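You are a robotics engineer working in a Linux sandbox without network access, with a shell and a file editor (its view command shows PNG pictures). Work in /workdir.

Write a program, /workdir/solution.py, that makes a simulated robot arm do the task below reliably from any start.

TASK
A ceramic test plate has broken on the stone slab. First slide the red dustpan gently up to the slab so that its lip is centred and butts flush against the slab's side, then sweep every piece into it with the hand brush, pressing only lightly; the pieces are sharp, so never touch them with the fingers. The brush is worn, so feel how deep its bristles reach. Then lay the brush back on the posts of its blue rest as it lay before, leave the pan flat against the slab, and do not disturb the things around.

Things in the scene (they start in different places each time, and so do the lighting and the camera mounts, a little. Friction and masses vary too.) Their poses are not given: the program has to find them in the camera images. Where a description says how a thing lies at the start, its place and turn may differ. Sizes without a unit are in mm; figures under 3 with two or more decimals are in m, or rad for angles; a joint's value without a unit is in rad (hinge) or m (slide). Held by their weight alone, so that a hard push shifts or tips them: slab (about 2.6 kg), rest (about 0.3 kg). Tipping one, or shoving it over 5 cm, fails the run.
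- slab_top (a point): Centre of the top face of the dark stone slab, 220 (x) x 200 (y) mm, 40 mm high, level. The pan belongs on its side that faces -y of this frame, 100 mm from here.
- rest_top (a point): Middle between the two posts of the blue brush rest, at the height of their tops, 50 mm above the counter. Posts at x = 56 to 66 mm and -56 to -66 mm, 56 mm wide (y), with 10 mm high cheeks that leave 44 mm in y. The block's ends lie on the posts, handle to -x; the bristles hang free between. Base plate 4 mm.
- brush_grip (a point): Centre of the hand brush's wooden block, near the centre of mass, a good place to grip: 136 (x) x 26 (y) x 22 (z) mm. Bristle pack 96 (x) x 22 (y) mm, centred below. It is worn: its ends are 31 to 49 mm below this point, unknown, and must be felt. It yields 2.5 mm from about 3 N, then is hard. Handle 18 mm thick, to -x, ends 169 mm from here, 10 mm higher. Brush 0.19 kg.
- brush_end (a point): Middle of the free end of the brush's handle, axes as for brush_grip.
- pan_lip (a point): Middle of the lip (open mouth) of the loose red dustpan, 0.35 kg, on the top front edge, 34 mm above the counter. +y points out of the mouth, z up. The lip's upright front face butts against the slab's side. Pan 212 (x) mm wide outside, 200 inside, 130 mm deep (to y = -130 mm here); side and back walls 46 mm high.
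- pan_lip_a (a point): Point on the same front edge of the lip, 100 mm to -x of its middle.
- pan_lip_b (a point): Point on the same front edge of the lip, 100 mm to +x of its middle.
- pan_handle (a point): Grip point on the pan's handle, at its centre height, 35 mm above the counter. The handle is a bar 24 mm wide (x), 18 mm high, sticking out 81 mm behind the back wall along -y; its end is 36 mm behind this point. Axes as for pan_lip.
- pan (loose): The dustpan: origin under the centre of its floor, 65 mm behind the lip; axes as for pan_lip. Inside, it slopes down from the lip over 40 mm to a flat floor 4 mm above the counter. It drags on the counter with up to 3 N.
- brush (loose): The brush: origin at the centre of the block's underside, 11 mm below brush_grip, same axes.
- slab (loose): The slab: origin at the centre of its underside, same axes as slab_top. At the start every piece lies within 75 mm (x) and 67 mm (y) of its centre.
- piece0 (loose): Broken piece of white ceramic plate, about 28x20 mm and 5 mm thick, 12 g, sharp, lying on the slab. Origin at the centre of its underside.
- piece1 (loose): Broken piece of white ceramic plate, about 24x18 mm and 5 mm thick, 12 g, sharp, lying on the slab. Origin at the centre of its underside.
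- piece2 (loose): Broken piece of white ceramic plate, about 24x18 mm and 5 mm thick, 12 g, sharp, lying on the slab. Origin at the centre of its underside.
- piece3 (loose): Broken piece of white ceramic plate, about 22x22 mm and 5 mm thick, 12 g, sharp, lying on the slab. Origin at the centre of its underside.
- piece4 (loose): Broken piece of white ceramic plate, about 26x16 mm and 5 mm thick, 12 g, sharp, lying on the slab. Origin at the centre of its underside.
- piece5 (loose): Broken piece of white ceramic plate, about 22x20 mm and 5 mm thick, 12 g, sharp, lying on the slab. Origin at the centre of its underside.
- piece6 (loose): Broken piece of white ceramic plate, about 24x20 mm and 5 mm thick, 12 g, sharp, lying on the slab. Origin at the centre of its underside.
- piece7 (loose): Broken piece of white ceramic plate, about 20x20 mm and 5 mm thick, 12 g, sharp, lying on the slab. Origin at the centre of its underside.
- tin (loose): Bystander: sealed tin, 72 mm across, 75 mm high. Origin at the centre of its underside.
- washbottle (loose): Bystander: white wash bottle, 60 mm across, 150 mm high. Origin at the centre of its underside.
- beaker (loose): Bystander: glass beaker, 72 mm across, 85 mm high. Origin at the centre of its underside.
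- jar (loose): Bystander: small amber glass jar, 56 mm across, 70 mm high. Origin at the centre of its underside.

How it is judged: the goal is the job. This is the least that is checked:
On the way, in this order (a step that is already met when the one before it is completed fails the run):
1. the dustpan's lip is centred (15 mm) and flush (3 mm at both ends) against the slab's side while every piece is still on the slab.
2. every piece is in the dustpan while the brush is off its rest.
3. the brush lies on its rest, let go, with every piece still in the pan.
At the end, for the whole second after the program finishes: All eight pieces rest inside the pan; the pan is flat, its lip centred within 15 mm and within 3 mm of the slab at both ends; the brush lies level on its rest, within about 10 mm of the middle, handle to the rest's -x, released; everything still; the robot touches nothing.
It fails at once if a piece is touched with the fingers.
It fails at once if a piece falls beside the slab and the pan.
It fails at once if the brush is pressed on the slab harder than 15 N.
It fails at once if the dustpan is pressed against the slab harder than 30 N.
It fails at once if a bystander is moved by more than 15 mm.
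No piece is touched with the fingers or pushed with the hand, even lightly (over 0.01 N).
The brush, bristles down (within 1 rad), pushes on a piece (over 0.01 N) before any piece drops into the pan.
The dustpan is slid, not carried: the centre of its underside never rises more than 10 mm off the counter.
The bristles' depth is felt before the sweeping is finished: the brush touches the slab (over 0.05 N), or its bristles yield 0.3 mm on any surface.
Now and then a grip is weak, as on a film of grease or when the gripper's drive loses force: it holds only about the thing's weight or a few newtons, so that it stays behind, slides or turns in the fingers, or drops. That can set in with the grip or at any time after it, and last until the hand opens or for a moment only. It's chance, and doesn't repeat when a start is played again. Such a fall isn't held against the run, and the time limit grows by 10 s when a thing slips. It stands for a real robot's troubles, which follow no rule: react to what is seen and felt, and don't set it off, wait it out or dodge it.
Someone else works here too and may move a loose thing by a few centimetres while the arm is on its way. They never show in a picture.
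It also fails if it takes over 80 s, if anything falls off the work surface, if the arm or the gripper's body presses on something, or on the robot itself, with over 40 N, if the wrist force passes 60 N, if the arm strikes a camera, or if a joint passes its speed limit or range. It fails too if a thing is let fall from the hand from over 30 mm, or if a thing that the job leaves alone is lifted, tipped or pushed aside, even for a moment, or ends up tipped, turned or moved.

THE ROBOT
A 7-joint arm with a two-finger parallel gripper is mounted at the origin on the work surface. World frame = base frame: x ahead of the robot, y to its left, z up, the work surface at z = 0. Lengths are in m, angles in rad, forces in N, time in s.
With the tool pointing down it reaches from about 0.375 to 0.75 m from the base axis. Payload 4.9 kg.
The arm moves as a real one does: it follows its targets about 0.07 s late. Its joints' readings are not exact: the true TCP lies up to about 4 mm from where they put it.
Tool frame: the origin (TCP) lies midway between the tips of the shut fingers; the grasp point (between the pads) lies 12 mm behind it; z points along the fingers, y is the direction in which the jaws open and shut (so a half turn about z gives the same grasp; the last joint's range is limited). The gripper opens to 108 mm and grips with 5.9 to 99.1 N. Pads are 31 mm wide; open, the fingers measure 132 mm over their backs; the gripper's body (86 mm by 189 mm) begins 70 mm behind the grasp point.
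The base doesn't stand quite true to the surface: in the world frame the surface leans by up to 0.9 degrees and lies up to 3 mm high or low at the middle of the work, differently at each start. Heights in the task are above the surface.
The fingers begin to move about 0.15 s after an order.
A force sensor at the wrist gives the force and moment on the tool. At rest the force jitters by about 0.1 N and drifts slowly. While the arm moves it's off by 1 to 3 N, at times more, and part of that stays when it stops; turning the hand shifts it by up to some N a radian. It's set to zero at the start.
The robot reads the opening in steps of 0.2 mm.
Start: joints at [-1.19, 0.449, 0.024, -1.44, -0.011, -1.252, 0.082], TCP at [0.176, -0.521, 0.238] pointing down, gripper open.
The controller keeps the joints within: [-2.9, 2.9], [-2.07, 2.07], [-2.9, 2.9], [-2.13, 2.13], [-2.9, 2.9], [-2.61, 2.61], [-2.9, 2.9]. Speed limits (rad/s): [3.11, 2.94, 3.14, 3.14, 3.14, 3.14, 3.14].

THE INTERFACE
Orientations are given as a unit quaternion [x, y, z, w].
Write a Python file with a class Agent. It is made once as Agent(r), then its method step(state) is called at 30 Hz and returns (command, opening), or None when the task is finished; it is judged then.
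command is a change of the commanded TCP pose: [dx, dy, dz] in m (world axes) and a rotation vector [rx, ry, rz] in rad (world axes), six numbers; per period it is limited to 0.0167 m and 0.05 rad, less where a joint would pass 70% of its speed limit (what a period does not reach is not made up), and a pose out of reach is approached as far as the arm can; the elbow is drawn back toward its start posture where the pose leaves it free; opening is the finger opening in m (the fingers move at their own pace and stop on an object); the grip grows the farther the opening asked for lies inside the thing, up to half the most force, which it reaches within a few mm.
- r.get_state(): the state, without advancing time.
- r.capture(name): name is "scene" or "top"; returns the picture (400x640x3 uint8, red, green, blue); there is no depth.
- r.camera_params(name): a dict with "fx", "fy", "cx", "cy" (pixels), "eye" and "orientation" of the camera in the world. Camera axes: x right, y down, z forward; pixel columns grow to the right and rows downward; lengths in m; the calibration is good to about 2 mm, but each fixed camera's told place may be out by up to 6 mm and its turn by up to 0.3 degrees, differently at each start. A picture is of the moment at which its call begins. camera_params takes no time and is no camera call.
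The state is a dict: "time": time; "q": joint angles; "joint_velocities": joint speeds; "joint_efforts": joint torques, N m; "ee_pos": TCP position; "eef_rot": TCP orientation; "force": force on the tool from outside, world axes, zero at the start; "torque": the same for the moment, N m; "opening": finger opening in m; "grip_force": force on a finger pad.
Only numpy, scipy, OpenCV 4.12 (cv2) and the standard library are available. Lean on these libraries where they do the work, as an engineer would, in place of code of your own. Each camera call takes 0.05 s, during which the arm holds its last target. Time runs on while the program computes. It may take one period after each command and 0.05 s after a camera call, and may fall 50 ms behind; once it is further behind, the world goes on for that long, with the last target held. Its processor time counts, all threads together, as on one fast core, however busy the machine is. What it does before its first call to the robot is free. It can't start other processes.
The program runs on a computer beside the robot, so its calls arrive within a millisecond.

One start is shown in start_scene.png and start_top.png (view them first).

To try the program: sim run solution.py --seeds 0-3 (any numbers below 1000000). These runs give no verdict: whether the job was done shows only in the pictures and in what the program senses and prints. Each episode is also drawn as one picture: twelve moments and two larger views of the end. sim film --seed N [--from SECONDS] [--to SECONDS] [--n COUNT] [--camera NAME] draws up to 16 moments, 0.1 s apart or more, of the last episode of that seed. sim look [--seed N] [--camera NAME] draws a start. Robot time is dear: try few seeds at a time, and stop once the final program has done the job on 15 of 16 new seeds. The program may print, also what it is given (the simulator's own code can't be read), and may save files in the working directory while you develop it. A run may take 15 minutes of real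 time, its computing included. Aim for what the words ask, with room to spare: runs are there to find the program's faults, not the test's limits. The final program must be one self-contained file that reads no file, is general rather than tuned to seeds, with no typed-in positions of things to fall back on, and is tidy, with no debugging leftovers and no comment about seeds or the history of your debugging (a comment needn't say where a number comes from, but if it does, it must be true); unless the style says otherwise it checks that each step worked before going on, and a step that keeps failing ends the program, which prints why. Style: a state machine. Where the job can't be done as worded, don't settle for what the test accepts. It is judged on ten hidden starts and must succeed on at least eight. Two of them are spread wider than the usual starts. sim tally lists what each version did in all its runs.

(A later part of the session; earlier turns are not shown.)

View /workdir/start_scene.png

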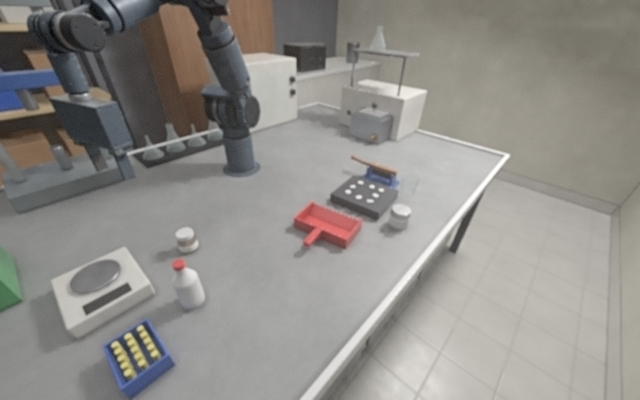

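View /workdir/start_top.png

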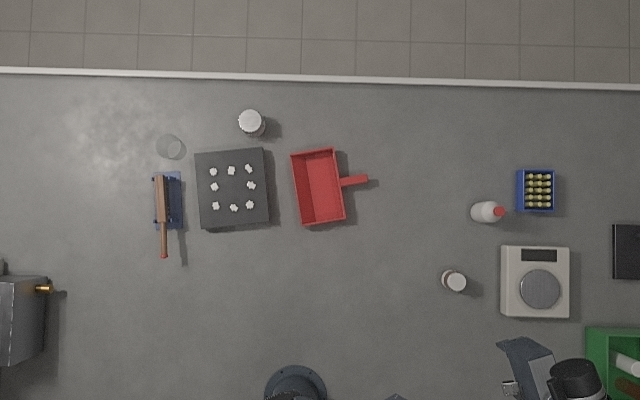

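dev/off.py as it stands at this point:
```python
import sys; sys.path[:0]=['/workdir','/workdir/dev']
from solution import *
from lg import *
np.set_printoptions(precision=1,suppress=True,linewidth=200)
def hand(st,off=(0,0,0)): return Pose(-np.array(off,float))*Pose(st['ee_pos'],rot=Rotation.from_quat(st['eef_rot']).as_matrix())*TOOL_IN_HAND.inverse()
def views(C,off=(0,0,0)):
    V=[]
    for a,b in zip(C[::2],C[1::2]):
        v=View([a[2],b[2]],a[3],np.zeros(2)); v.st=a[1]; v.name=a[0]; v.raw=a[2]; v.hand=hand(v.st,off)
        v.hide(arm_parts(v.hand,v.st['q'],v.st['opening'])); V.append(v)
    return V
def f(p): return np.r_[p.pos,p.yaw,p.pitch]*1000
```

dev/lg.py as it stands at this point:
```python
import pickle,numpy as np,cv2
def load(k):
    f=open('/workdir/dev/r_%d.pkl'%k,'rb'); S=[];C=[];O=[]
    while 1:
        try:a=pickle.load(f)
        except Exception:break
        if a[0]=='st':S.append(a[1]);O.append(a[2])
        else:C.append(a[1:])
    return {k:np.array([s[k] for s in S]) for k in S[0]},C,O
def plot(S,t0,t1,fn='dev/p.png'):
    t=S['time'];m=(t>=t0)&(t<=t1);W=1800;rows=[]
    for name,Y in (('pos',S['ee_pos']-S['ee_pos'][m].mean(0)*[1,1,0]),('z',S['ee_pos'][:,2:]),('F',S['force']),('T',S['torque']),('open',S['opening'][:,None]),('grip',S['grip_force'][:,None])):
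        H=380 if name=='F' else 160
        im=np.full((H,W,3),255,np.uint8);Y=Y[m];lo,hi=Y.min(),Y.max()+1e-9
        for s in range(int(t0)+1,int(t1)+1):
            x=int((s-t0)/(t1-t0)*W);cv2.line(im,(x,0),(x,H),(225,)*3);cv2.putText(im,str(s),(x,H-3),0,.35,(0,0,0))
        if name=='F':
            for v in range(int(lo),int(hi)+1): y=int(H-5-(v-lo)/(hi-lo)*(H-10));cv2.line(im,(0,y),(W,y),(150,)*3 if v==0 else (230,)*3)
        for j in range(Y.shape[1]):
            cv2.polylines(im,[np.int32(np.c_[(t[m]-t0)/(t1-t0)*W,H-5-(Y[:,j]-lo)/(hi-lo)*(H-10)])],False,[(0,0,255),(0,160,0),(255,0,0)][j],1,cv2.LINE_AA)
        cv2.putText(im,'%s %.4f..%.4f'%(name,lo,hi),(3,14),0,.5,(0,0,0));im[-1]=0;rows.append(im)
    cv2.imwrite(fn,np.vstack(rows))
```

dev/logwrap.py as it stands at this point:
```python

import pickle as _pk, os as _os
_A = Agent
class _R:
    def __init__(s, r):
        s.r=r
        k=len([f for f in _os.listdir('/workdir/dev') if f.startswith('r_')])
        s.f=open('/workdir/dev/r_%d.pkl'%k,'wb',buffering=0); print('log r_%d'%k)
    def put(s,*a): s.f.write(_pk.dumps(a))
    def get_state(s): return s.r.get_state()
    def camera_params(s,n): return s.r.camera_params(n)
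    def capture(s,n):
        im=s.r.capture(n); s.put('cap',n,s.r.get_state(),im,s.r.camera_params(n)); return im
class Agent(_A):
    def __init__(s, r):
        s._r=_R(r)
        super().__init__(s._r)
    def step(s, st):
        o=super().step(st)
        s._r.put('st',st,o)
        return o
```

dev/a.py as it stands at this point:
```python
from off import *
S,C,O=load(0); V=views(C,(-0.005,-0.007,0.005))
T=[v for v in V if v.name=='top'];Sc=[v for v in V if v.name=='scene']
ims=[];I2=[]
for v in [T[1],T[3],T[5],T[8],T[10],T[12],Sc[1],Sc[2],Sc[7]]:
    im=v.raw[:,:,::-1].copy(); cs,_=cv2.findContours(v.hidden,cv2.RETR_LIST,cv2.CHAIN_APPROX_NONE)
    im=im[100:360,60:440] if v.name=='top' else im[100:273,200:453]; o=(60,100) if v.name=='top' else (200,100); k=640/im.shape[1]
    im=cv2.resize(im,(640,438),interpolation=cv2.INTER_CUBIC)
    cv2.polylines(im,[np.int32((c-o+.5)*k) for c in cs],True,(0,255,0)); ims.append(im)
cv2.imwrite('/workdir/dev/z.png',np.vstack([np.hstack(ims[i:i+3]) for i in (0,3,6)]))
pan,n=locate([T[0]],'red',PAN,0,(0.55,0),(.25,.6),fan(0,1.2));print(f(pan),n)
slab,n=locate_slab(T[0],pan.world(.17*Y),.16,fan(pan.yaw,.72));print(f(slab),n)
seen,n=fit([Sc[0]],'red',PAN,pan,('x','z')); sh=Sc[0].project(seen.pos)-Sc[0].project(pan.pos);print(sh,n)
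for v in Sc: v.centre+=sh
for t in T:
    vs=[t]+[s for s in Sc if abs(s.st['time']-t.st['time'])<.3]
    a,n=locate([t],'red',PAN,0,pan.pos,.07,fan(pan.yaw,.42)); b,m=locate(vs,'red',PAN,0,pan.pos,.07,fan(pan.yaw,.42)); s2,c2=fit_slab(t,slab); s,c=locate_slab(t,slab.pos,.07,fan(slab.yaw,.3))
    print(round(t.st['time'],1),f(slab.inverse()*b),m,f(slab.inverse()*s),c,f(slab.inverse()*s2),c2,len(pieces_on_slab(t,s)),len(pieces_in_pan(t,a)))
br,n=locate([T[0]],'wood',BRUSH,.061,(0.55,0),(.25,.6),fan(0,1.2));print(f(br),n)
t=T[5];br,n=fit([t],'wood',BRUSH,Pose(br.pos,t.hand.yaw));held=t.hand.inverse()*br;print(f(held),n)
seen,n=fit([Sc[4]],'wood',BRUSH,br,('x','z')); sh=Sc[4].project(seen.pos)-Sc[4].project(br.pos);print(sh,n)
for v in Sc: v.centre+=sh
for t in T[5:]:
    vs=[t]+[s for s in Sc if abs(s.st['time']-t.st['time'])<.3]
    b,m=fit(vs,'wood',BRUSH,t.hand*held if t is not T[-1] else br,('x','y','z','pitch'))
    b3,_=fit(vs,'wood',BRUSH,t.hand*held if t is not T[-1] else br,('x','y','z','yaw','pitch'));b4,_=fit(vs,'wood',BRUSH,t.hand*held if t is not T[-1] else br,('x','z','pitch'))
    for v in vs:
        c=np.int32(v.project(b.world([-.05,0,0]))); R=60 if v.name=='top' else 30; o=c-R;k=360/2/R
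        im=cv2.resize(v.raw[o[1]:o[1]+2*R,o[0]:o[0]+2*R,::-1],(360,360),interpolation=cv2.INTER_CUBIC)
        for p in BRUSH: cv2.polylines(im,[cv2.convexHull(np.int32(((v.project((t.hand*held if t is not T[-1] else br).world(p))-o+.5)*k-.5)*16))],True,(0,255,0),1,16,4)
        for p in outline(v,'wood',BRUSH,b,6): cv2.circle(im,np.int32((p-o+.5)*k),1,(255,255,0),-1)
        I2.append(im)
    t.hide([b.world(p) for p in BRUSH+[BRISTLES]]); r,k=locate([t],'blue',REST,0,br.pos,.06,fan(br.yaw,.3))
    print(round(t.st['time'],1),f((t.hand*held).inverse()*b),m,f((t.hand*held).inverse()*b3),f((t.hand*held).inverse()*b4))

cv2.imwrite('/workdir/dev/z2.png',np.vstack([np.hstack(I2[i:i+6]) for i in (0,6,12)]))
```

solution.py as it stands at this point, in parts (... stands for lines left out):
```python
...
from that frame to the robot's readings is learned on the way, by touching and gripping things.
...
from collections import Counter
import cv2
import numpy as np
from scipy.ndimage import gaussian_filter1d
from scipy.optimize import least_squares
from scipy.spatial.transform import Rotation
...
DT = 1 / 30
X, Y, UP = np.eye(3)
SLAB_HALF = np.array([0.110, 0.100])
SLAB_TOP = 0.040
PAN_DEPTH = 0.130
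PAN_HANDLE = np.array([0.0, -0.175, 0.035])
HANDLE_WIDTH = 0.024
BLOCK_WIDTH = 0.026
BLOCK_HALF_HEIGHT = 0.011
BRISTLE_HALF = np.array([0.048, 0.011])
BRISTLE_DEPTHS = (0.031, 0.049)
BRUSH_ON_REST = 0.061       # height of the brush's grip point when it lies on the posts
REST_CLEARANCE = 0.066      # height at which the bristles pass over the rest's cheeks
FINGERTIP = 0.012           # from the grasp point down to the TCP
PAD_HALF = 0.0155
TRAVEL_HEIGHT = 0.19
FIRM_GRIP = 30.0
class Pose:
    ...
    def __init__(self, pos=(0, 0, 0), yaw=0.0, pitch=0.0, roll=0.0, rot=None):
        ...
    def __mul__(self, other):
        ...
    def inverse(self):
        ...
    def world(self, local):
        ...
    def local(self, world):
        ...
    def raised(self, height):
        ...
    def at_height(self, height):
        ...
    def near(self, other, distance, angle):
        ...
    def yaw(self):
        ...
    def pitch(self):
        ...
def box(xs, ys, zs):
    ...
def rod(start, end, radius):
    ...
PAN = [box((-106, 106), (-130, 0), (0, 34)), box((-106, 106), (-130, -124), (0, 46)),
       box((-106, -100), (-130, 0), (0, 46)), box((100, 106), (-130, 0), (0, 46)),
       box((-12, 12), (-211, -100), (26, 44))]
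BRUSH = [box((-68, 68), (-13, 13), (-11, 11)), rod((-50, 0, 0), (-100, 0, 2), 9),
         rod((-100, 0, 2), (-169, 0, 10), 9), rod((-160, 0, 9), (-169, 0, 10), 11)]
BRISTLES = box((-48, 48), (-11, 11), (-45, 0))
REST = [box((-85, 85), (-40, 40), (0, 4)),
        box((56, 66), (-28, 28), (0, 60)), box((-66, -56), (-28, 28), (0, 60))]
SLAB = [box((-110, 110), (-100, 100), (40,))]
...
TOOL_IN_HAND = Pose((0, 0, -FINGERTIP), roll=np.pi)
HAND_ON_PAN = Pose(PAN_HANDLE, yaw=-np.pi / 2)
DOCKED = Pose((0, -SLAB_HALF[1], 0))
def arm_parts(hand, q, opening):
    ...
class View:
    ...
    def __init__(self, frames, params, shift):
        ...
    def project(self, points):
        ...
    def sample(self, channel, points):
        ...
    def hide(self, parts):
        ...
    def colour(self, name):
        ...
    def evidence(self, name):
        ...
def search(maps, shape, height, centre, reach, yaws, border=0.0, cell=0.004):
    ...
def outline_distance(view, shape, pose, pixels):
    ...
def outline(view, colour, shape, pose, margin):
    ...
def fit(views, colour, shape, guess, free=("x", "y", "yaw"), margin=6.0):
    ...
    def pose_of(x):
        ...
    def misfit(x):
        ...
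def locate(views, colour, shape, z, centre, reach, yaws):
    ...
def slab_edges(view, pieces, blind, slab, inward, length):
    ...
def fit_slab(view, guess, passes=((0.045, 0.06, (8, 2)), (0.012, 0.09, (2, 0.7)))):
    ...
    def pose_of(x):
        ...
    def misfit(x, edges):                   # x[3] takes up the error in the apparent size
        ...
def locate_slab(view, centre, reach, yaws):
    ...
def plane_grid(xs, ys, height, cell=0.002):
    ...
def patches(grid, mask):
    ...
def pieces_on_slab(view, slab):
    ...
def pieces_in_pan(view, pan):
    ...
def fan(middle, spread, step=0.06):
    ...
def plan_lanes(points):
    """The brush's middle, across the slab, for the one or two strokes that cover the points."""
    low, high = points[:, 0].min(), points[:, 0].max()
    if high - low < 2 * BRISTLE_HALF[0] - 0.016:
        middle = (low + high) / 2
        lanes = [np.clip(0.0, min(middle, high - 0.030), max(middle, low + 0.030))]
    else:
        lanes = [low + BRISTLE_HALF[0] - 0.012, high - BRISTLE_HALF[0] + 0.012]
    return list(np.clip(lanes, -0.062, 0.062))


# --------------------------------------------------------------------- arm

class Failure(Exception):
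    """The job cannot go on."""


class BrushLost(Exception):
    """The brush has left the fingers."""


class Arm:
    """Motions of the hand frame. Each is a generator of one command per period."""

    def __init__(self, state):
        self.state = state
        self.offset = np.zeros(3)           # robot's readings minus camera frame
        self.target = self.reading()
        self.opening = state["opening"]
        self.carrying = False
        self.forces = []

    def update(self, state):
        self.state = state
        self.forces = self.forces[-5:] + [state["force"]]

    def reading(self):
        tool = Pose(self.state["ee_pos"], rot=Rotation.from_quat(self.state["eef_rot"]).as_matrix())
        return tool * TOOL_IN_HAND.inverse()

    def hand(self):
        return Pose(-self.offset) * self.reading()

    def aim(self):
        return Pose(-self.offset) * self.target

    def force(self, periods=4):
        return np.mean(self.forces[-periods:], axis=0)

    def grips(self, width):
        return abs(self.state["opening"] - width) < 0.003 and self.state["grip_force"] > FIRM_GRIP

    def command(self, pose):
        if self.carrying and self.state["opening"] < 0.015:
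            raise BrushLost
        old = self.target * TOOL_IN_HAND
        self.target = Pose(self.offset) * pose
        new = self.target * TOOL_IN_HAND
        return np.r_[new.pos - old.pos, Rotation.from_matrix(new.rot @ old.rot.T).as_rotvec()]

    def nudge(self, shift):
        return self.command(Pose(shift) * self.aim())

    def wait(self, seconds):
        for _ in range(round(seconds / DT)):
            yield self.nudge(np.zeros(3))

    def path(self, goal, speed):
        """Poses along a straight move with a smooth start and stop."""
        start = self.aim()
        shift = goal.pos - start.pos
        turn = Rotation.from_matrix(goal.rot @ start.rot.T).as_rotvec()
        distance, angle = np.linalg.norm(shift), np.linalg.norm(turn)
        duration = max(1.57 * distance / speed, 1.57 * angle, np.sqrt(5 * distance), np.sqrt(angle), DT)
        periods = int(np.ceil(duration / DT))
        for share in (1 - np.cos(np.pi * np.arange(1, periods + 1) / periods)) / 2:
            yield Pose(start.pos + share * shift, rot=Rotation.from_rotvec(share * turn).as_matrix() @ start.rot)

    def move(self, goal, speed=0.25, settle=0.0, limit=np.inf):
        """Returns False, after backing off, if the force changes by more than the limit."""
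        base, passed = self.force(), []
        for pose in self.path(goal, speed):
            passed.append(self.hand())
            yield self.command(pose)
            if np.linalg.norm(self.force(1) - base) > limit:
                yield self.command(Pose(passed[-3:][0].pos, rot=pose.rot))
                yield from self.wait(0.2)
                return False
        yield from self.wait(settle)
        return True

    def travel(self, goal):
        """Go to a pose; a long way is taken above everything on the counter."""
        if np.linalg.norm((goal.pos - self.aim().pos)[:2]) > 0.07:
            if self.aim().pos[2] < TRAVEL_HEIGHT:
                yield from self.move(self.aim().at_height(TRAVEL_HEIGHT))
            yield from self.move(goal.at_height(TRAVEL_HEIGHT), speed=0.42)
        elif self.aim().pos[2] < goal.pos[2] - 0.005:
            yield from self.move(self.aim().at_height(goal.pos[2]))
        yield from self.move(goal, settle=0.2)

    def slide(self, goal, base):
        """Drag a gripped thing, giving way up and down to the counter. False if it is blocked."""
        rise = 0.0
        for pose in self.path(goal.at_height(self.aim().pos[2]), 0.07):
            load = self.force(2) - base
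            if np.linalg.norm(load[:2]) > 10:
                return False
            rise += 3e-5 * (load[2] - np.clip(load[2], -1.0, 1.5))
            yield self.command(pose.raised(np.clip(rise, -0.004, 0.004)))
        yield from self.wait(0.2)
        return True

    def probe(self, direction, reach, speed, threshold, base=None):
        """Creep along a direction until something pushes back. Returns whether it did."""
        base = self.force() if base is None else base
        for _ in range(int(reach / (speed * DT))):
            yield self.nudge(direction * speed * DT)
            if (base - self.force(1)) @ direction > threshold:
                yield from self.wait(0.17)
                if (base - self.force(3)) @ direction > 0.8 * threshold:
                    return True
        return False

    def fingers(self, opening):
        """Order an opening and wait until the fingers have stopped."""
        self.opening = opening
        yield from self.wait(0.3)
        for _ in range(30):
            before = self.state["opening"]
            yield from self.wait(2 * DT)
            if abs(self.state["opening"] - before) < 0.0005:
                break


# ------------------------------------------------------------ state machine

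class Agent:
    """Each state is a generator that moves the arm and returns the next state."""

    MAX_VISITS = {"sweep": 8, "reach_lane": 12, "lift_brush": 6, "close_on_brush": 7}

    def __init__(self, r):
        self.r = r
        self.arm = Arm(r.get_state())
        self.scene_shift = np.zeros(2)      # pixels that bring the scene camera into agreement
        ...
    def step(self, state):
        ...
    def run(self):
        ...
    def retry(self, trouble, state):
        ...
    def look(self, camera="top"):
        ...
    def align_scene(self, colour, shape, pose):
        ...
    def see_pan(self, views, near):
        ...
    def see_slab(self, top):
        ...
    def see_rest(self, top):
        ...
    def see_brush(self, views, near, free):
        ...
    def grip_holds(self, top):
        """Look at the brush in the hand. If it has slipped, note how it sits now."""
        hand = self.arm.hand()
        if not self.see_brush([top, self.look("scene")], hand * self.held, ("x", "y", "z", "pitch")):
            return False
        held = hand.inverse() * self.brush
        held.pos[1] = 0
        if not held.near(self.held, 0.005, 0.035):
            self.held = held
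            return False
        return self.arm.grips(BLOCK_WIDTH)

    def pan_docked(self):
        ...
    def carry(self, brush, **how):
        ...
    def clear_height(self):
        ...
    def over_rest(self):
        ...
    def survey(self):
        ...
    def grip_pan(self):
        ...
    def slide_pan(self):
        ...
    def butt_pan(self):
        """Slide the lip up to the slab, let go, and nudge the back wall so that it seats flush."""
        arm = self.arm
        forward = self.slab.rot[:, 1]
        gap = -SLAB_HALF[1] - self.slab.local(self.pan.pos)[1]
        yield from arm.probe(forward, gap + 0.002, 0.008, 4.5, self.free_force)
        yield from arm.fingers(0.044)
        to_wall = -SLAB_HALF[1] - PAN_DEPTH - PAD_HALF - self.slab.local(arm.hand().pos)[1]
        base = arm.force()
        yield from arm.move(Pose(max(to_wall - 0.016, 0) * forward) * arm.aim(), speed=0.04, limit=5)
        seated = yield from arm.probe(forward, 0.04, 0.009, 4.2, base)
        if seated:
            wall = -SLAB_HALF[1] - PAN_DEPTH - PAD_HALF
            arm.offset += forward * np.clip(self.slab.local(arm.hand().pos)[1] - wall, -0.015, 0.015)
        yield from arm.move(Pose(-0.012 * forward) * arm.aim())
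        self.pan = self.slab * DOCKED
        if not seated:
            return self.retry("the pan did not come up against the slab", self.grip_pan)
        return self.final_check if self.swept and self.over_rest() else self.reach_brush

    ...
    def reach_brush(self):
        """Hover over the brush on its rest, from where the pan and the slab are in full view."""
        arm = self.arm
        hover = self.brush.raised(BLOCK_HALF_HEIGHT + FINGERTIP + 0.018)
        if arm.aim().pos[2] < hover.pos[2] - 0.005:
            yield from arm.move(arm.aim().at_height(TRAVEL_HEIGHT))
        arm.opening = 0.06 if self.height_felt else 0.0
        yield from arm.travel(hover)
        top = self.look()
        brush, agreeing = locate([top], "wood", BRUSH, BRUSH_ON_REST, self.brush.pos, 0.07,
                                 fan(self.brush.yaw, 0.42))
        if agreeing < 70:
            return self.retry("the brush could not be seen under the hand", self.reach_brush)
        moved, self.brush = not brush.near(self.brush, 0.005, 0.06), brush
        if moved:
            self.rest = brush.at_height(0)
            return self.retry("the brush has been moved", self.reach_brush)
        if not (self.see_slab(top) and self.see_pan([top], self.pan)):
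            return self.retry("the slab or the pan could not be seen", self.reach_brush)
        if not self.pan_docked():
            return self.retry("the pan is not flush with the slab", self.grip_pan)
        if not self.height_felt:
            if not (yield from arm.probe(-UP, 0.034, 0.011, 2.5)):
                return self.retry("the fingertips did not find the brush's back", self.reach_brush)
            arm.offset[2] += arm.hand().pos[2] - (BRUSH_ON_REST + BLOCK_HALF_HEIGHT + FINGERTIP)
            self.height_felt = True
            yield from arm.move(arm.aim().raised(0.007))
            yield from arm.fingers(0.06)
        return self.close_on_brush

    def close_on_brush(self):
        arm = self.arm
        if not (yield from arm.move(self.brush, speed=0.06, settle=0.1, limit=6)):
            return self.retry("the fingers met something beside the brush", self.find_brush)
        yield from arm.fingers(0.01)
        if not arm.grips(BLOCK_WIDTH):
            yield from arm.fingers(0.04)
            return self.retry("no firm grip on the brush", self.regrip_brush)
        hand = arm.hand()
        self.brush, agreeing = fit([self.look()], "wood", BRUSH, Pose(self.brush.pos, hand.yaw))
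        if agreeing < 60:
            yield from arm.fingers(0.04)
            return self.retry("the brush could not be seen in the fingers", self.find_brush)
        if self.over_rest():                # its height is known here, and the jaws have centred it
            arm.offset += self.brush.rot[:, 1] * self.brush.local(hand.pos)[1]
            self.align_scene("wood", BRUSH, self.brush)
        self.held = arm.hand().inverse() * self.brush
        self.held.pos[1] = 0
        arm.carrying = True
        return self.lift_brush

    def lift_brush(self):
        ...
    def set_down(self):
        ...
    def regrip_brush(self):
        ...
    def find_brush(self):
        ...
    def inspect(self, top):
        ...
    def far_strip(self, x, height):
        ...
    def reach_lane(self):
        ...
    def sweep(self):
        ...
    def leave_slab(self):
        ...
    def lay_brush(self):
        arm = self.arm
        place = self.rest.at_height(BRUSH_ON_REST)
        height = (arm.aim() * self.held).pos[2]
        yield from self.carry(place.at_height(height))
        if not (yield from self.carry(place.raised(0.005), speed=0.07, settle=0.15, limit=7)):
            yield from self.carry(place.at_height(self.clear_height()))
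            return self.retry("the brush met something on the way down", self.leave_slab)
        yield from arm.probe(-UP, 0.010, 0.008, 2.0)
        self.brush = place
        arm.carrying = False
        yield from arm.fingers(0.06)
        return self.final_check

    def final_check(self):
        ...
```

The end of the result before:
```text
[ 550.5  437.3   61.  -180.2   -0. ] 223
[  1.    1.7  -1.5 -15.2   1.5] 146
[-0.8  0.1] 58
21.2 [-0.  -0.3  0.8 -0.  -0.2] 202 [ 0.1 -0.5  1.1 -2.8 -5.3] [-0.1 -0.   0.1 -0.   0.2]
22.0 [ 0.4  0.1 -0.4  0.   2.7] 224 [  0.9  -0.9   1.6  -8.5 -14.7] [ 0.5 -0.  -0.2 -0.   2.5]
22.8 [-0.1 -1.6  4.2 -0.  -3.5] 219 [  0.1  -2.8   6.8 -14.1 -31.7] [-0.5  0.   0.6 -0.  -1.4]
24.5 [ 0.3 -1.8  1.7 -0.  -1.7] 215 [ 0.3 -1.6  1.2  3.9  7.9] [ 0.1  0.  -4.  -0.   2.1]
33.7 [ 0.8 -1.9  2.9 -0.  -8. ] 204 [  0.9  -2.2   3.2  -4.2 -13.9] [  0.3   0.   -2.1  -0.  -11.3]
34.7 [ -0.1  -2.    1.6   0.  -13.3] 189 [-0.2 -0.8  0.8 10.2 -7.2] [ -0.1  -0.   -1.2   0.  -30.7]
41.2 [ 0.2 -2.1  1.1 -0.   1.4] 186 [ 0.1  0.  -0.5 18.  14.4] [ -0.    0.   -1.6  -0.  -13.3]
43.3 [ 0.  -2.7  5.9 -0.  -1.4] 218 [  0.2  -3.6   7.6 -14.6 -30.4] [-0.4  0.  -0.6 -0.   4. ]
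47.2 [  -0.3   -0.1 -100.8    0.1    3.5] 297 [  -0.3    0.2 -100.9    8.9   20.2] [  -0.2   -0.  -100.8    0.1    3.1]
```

```bash
cd /workdir; python3 - <<'E'
s=open('solution.py').read()
s=s.replace('''        hand = self.arm.hand()
        if not self.see_brush([top, self.look("scene")], hand * self.held, ("x", "y", "z", "pitch")):
            return False
''','''        hand = self.arm.hand()
        self.brush = hand * self.held
        free = ("x", "z", "pitch") if self.over_rest() else ("x", "y", "z", "pitch")
        if not self.see_brush([top, self.look("scene")], self.brush, free):
            return False
''').replace("held.near(self.held, 0.005, 0.035)","held.near(self.held, 0.006, 0.04)")
open('solution.py','w').write(s)
E
cat > dev/logwrap.py <<'E'

import pickle as _pk, os as _os
np.set_printoptions(precision=1,suppress=True,linewidth=200)
def _f(p): return np.r_[p.pos,p.yaw,p.pitch]*1000
_A = Agent
class _R:
    def __init__(s, r):
        s.r=r
        k=len([f for f in _os.listdir('/workdir/dev') if f.startswith('r_')])
        while True:
            try: s.f=open('/workdir/dev/r_%d.pkl'%k,'xb',buffering=0); break
            except FileExistsError: k+=1
        print('log r_%d'%k)
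    def put(s,*a): s.f.write(_pk.dumps(a))
    def get_state(s): return s.r.get_state()
    def camera_params(s,n): return s.r.camera_params(n)
    def capture(s,n):
        im=s.r.capture(n); s.put('cap',n,s.r.get_state(),im,s.r.camera_params(n)); return im
_cnt=[]
_fit,_fs=fit,fit_slab
def fit(v,c,*a,**k):
    o=_fit(v,c,*a,**k); _cnt.append('%s%d:%d'%(c[0],len(v),o[1])); return o
def fit_slab(*a):
    o=_fs(*a); _cnt.append('s:%d'%o[1]); return o
class Agent(_A):
    def __init__(s, r):
        s._r=_R(r); s._n=[]
        super().__init__(s._r)
    def step(s, st):
        o=super().step(st)
        s._r.put('st',st,o)
        return o
    def grip_holds(s,top):
        h=s.held; o=super().grip_holds(top); s._n.append('held%s'%_f((s.arm.hand()*h).inverse()*s.brush)); return o
    def pan_docked(s):
        s._n.append('dock%s'%_f((s.slab*DOCKED).inverse()*s.pan)[[0,1,3]]); return super().pan_docked()
def _wrap(name):
    g=getattr(_A,name)
    def w(s):
        o=yield from g(s)
        x={'survey':lambda:'pan%s slab%s br%s'%(_f(s.pan)[[0,1,3]],_f(s.slab)[[0,1,3]],_f(s.brush)[[0,1,3]]),'close_on_brush':lambda:'off%s held%s'%(s.arm.offset*1000,s.held and _f(s.held)),'butt_pan':lambda:'off%s'%(s.arm.offset*1000),'sweep':lambda:'contact %.1f'%((s.contact or 0)*1000),'lift_brush':lambda:'lanes%s'%(np.array(s.lanes)*1000),'final_check':lambda:'lying%s'%_f(s.rest.at_height(.061).inverse()*s.brush)}.get(name,lambda:'')()
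        print('  %.1f'%s.arm.state['time'],name,' '.join(_cnt),' '.join(s._n),x); _cnt.clear(); s._n.clear()
        return o
    w.__name__=name; setattr(Agent,name,w)
import inspect as _i
for _k,_v in list(vars(_A).items()):
    if _i.isgeneratorfunction(_v) and _k!='run' and _v.__code__.co_argcount==1: _wrap(_k)
E
cat solution.py dev/logwrap.py > dev/try.py; time sim run dev/try.py --seeds 1-4
```

```text
seed 1: ran (52.73 s, 2.0 s of it while the program computed)
  peaks (forces smoothed over 0.04 s; joint_speed as a share of its limit): {'wrist_N': 8.83, 'joint_speed': 0.32}
  printed:
    log r_2
      0.0 survey r1:317 w1:205 s:33 r1:206  pan[564.8  49.2 137.4] slab[542.2 221.5 171.7] br[512.7 431.1  -0.2]
      6.0 grip_pan r2:233 s:33  
      8.0 slide_pan r2:235 s:33 r2:201 s:30  
      11.4 butt_pan   off[  1.7 -12.9   0. ]
      18.6 reach_brush w1:146 s:28 r1:329 dock[-3.3  0.8  6.7] 
      20.1 close_on_brush w1:128 w1:78  off[  1.7 -13.   -0.6] held[ 0.9  0.  -0.6 -2.7  1.1]
      20.9 lift_brush w2:222 b1:92 s:29 r1:327 held[-0.9  0.  -2.2 -0.  18.1] dock[-2.8  0.8  7. ] lanes[-26.  30.]
      23.1 reach_lane w2:228 held[ 0.   0.4 -2.8  0.  17. ] 
      29.2 sweep   contact 86.6
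    29.9 s: the brush has slipped in the fingers; going to set_down.
      29.9 reach_lane w2:232 held[ 0.6  0.6 -3.5 -0.  40.3] 
      31.7 set_down   
      31.8 regrip_brush w2:238  
      32.8 close_on_brush w1:130  off[  1.7 -13.   -0.6] held[-0.8  0.  -0.5 -0.7  1.1]
      33.4 lift_brush w2:247 held[ 0.4  1.1 -1.4  0.  38.5] lanes[30.]
      34.0 reach_lane w2:230 held[ 0.1  1.1 -1.3  0.  39.7] 
      40.4 sweep   contact 82.0
    41.0 s: the brush has slipped in the fingers; going to set_down.
      41.0 leave_slab w2:238 held[ 0.3  1.2 -2.2 -0.  45.5] 
      42.8 set_down   
      42.9 regrip_brush w2:230  
      43.9 close_on_brush w1:140  off[  1.7 -13.   -0.6] held[-0.3  0.  -0.3 -9.9  0.8]
      44.5 lift_brush w2:217 held[-0.5  0.2  2.  -0.  28.7] lanes[]
      46.7 leave_slab w2:224 w2:211 b1:120 s:29 r1:326 held[-0.4  0.2  2.3 -0.  25.2] held[-1.6  0.   5.  -0.  16.5] 
      50.1 lay_brush   
      51.1 final_check w2:276 s:30 r1:326 b1:125 dock[-3.2  0.7  6. ] lying[-1.2  1.4  0.  20.1 -0. ]
    Done after 51.1 s.
seed 2: ran (44.93 s, 1.59 s of it while the program computed)
  peaks (forces smoothed over 0.04 s; joint_speed as a share of its limit): {'wrist_N': 8.42, 'joint_speed': 0.48}
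  printed:
    log r_3
      0.0 survey r1:370 w1:218 s:40 r1:197  pan[ 537.4   19.7 -388.2] slab[ 544.1  185.  -165.8] br[537.6 389.1 -94.8]
      5.7 grip_pan r2:372 s:40  
      7.4 slide_pan r2:358 s:40 r2:304 s:30  
      11.4 butt_pan   off[-8.1 -4.5  0. ]
      18.8 reach_brush w1:162 s:23 s:23 r1:329 dock[ 0.9 -1.2  2.9] 
      20.3 close_on_brush w1:141 w1:80  off[-8.3 -7.4  3. ] held[ 0.4  0.  -0.6 -3.5  1.3]
      21.0 lift_brush w2:222 b1:93 s:29 r1:330 held[-0.9  0.  -0.9 -0.   7.1] dock[ 0.7 -0.2 -0.5] lanes[-30.  34.]
      23.2 reach_lane w2:222 held[-0.  -0.5 -0.7  0.   1.6] 
      30.7 sweep   contact 70.3
      31.4 reach_lane w2:224 held[ 0.8 -1.1  3.2 -0.  -8.4] 
      37.5 sweep   contact 70.2
      39.6 leave_slab w2:233 w2:225 b1:97 s:28 r1:328 held[ 0.4 -0.6 -1.5  0.  11.2] held[-0.4  0.  -0.2 -0.   7.1] 
      42.4 lay_brush   
      43.3 final_check w2:279 s:25 r1:328 b1:120 dock[ 1.   0.1 -0.9] lying[-0.5  0.5  0.  11.6 -0. ]
    Done after 43.3 s.
seed 3: ran (46.62 s, 1.62 s of it while the program computed)
  peaks (forces smoothed over 0.04 s; joint_speed as a share of its limit): {'wrist_N': 8.76, 'joint_speed': 0.38}
  printed:
    log r_1
      0.0 survey r1:319 w1:224 s:36 r1:220  pan[ 602.2    7.5 -139.4] slab[610.  182.5  33.5] br[570.9 373.1  50.4]
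      5.8 grip_pan r2:285 s:29  
      9.1 slide_pan r2:298 s:27 r2:199 s:28 r2:196 s:28  
      13.9 butt_pan   off[-4.3 -0.4  0. ]
      21.5 reach_brush w1:147 s:25 r1:289 dock[ 1.3 -0.6 -3.3] 
      22.9 close_on_brush w1:126 w1:78  off[-4.3 -0.4 -1.2] held[-0.2  0.  -0.4  0.2  0.8]
      23.7 lift_brush w2:201 b1:80 s:25 r1:289 held[-0.5  0.  -0.5 -0.   2. ] dock[ 0.8 -0.3 -4.1] lanes[-24.  32.]
      25.8 reach_lane w2:202 held[ 0.1 -0.4  2.4 -0.  10.3] 
      32.2 sweep   contact 83.6
      33.0 reach_lane w2:208 held[-0.4 -1.6  3.  -0.  -2.7] 
      38.9 sweep   contact 84.5
      41.0 leave_slab w2:203 w2:209 b1:72 s:26 r1:289 held[ 0.  -0.7  1.  -0.   2.7] held[ -0.9   0.    1.3  -0.  -15.4] 
      44.1 lay_brush   
      45.0 final_check w2:255 s:25 r1:289 b1:108 dock[ 1.5 -0.5 -0.4] lying[-0.1 -0.3  0.   9.6 -0. ]
    Done after 45.0 s.
seed 4: ran (48.93 s, 2.23 s of it while the program computed)
  peaks (forces smoothed over 0.04 s; joint_speed as a share of its limit): {'wrist_N': 7.96, 'joint_speed': 0.46}
  printed:
    log r_4
      0.0 survey r1:354 w1:205 s:39 r1:253  pan[ 560.9 -189.3 -335.3] slab[ 575.1  -12.3 -172.6] br[565.3 402.4 -26.1]
      5.1 grip_pan r2:451 s:39  
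      7.2 slide_pan r2:420 s:40 r2:338 s:28  
      12.0 butt_pan   off[ 3.3 -1.1  0. ]
      19.6 reach_brush w1:151 s:24 r1:329 dock[-0.2  1.2  1.4] 
      21.1 close_on_brush w1:129 w1:87  off[ 3.3 -2.8  0.9] held[ 0.   0.  -0.7 -1.8  1.3]
      21.8 lift_brush w2:226 b1:80 s:22 s:22 r1:329 held[-0.4 -0.  -1.   0.  15.8] dock[-0.1  1.4  1.6] lanes[-28.  26.]
      25.2 reach_lane w2:161 held[-0.3  0.9  0.8 -0.  -0.1] 
      32.6 sweep   contact 72.6
      33.3 reach_lane w2:138 w2:138 w2:126 w2:138 w2:98 w2:122 held[ 0.5 -0.2  2.8  0.   5.6] 
      39.8 sweep   contact 71.8
      43.5 leave_slab w2:136 w2:135 w2:130 w2:133 w2:87 w2:129 w2:229 b1:85 s:24 r1:328 held[-0.6  0.7 -0.9 -0.  12.6] held[-0.4 -0.   0.6  0.  12.8] 
      46.4 lay_brush   
      47.3 final_check w2:274 s:24 r1:326 b1:109 dock[-0.6  1.  -0.2] lying[ 0.7  1.3  0.  -1.1 -0. ]
    Done after 47.3 s.
seed 1 drawn, picture: /workdir/pics/film_18_1.png
seed 2 drawn, picture: /workdir/pics/film_18_2.png
seed 3 drawn, picture: /workdir/pics/film_18_3.png
seed 4 drawn, picture: /workdir/pics/film_18_4.png
4 run

real	3m42.770s
user	0m0.099s
sys	0m0.012s
```

View /workdir/pics/film_18_1.png

```bash
cd /workdir/dev; cat > c.py <<'E'
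from off import *
ks=[int(a) for a in sys.argv[1:]];ims=[]
for k in ks:
    S,C,O=load(k); c=[x for x in C if x[0]=='top'][-1]
    im=cv2.resize(c[2][125:300,110:430,::-1],None,fx=2,fy=2,interpolation=cv2.INTER_CUBIC);cv2.putText(im,'r%d %.1f'%(k,c[1]['time']),(3,14),0,.5,(0,255,255));ims.append(im)
while len(ims)%3: ims.append(ims[0]*0)
cv2.imwrite('/workdir/dev/z.png',np.vstack([np.hstack(ims[i:i+3]) for i in range(0,len(ims),3)]))
E
python3 c.py 2 3 1 4; python3 -c "
from lg import *
S,C,O=load(2);plot(S,18,48,'/workdir/dev/p.png')
S,C,O=load(1);plot(S,4,22,'/workdir/dev/p2.png')"
```

View /workdir/dev/z.png

View /workdir/dev/p.png

View /workdir/dev/p2.png

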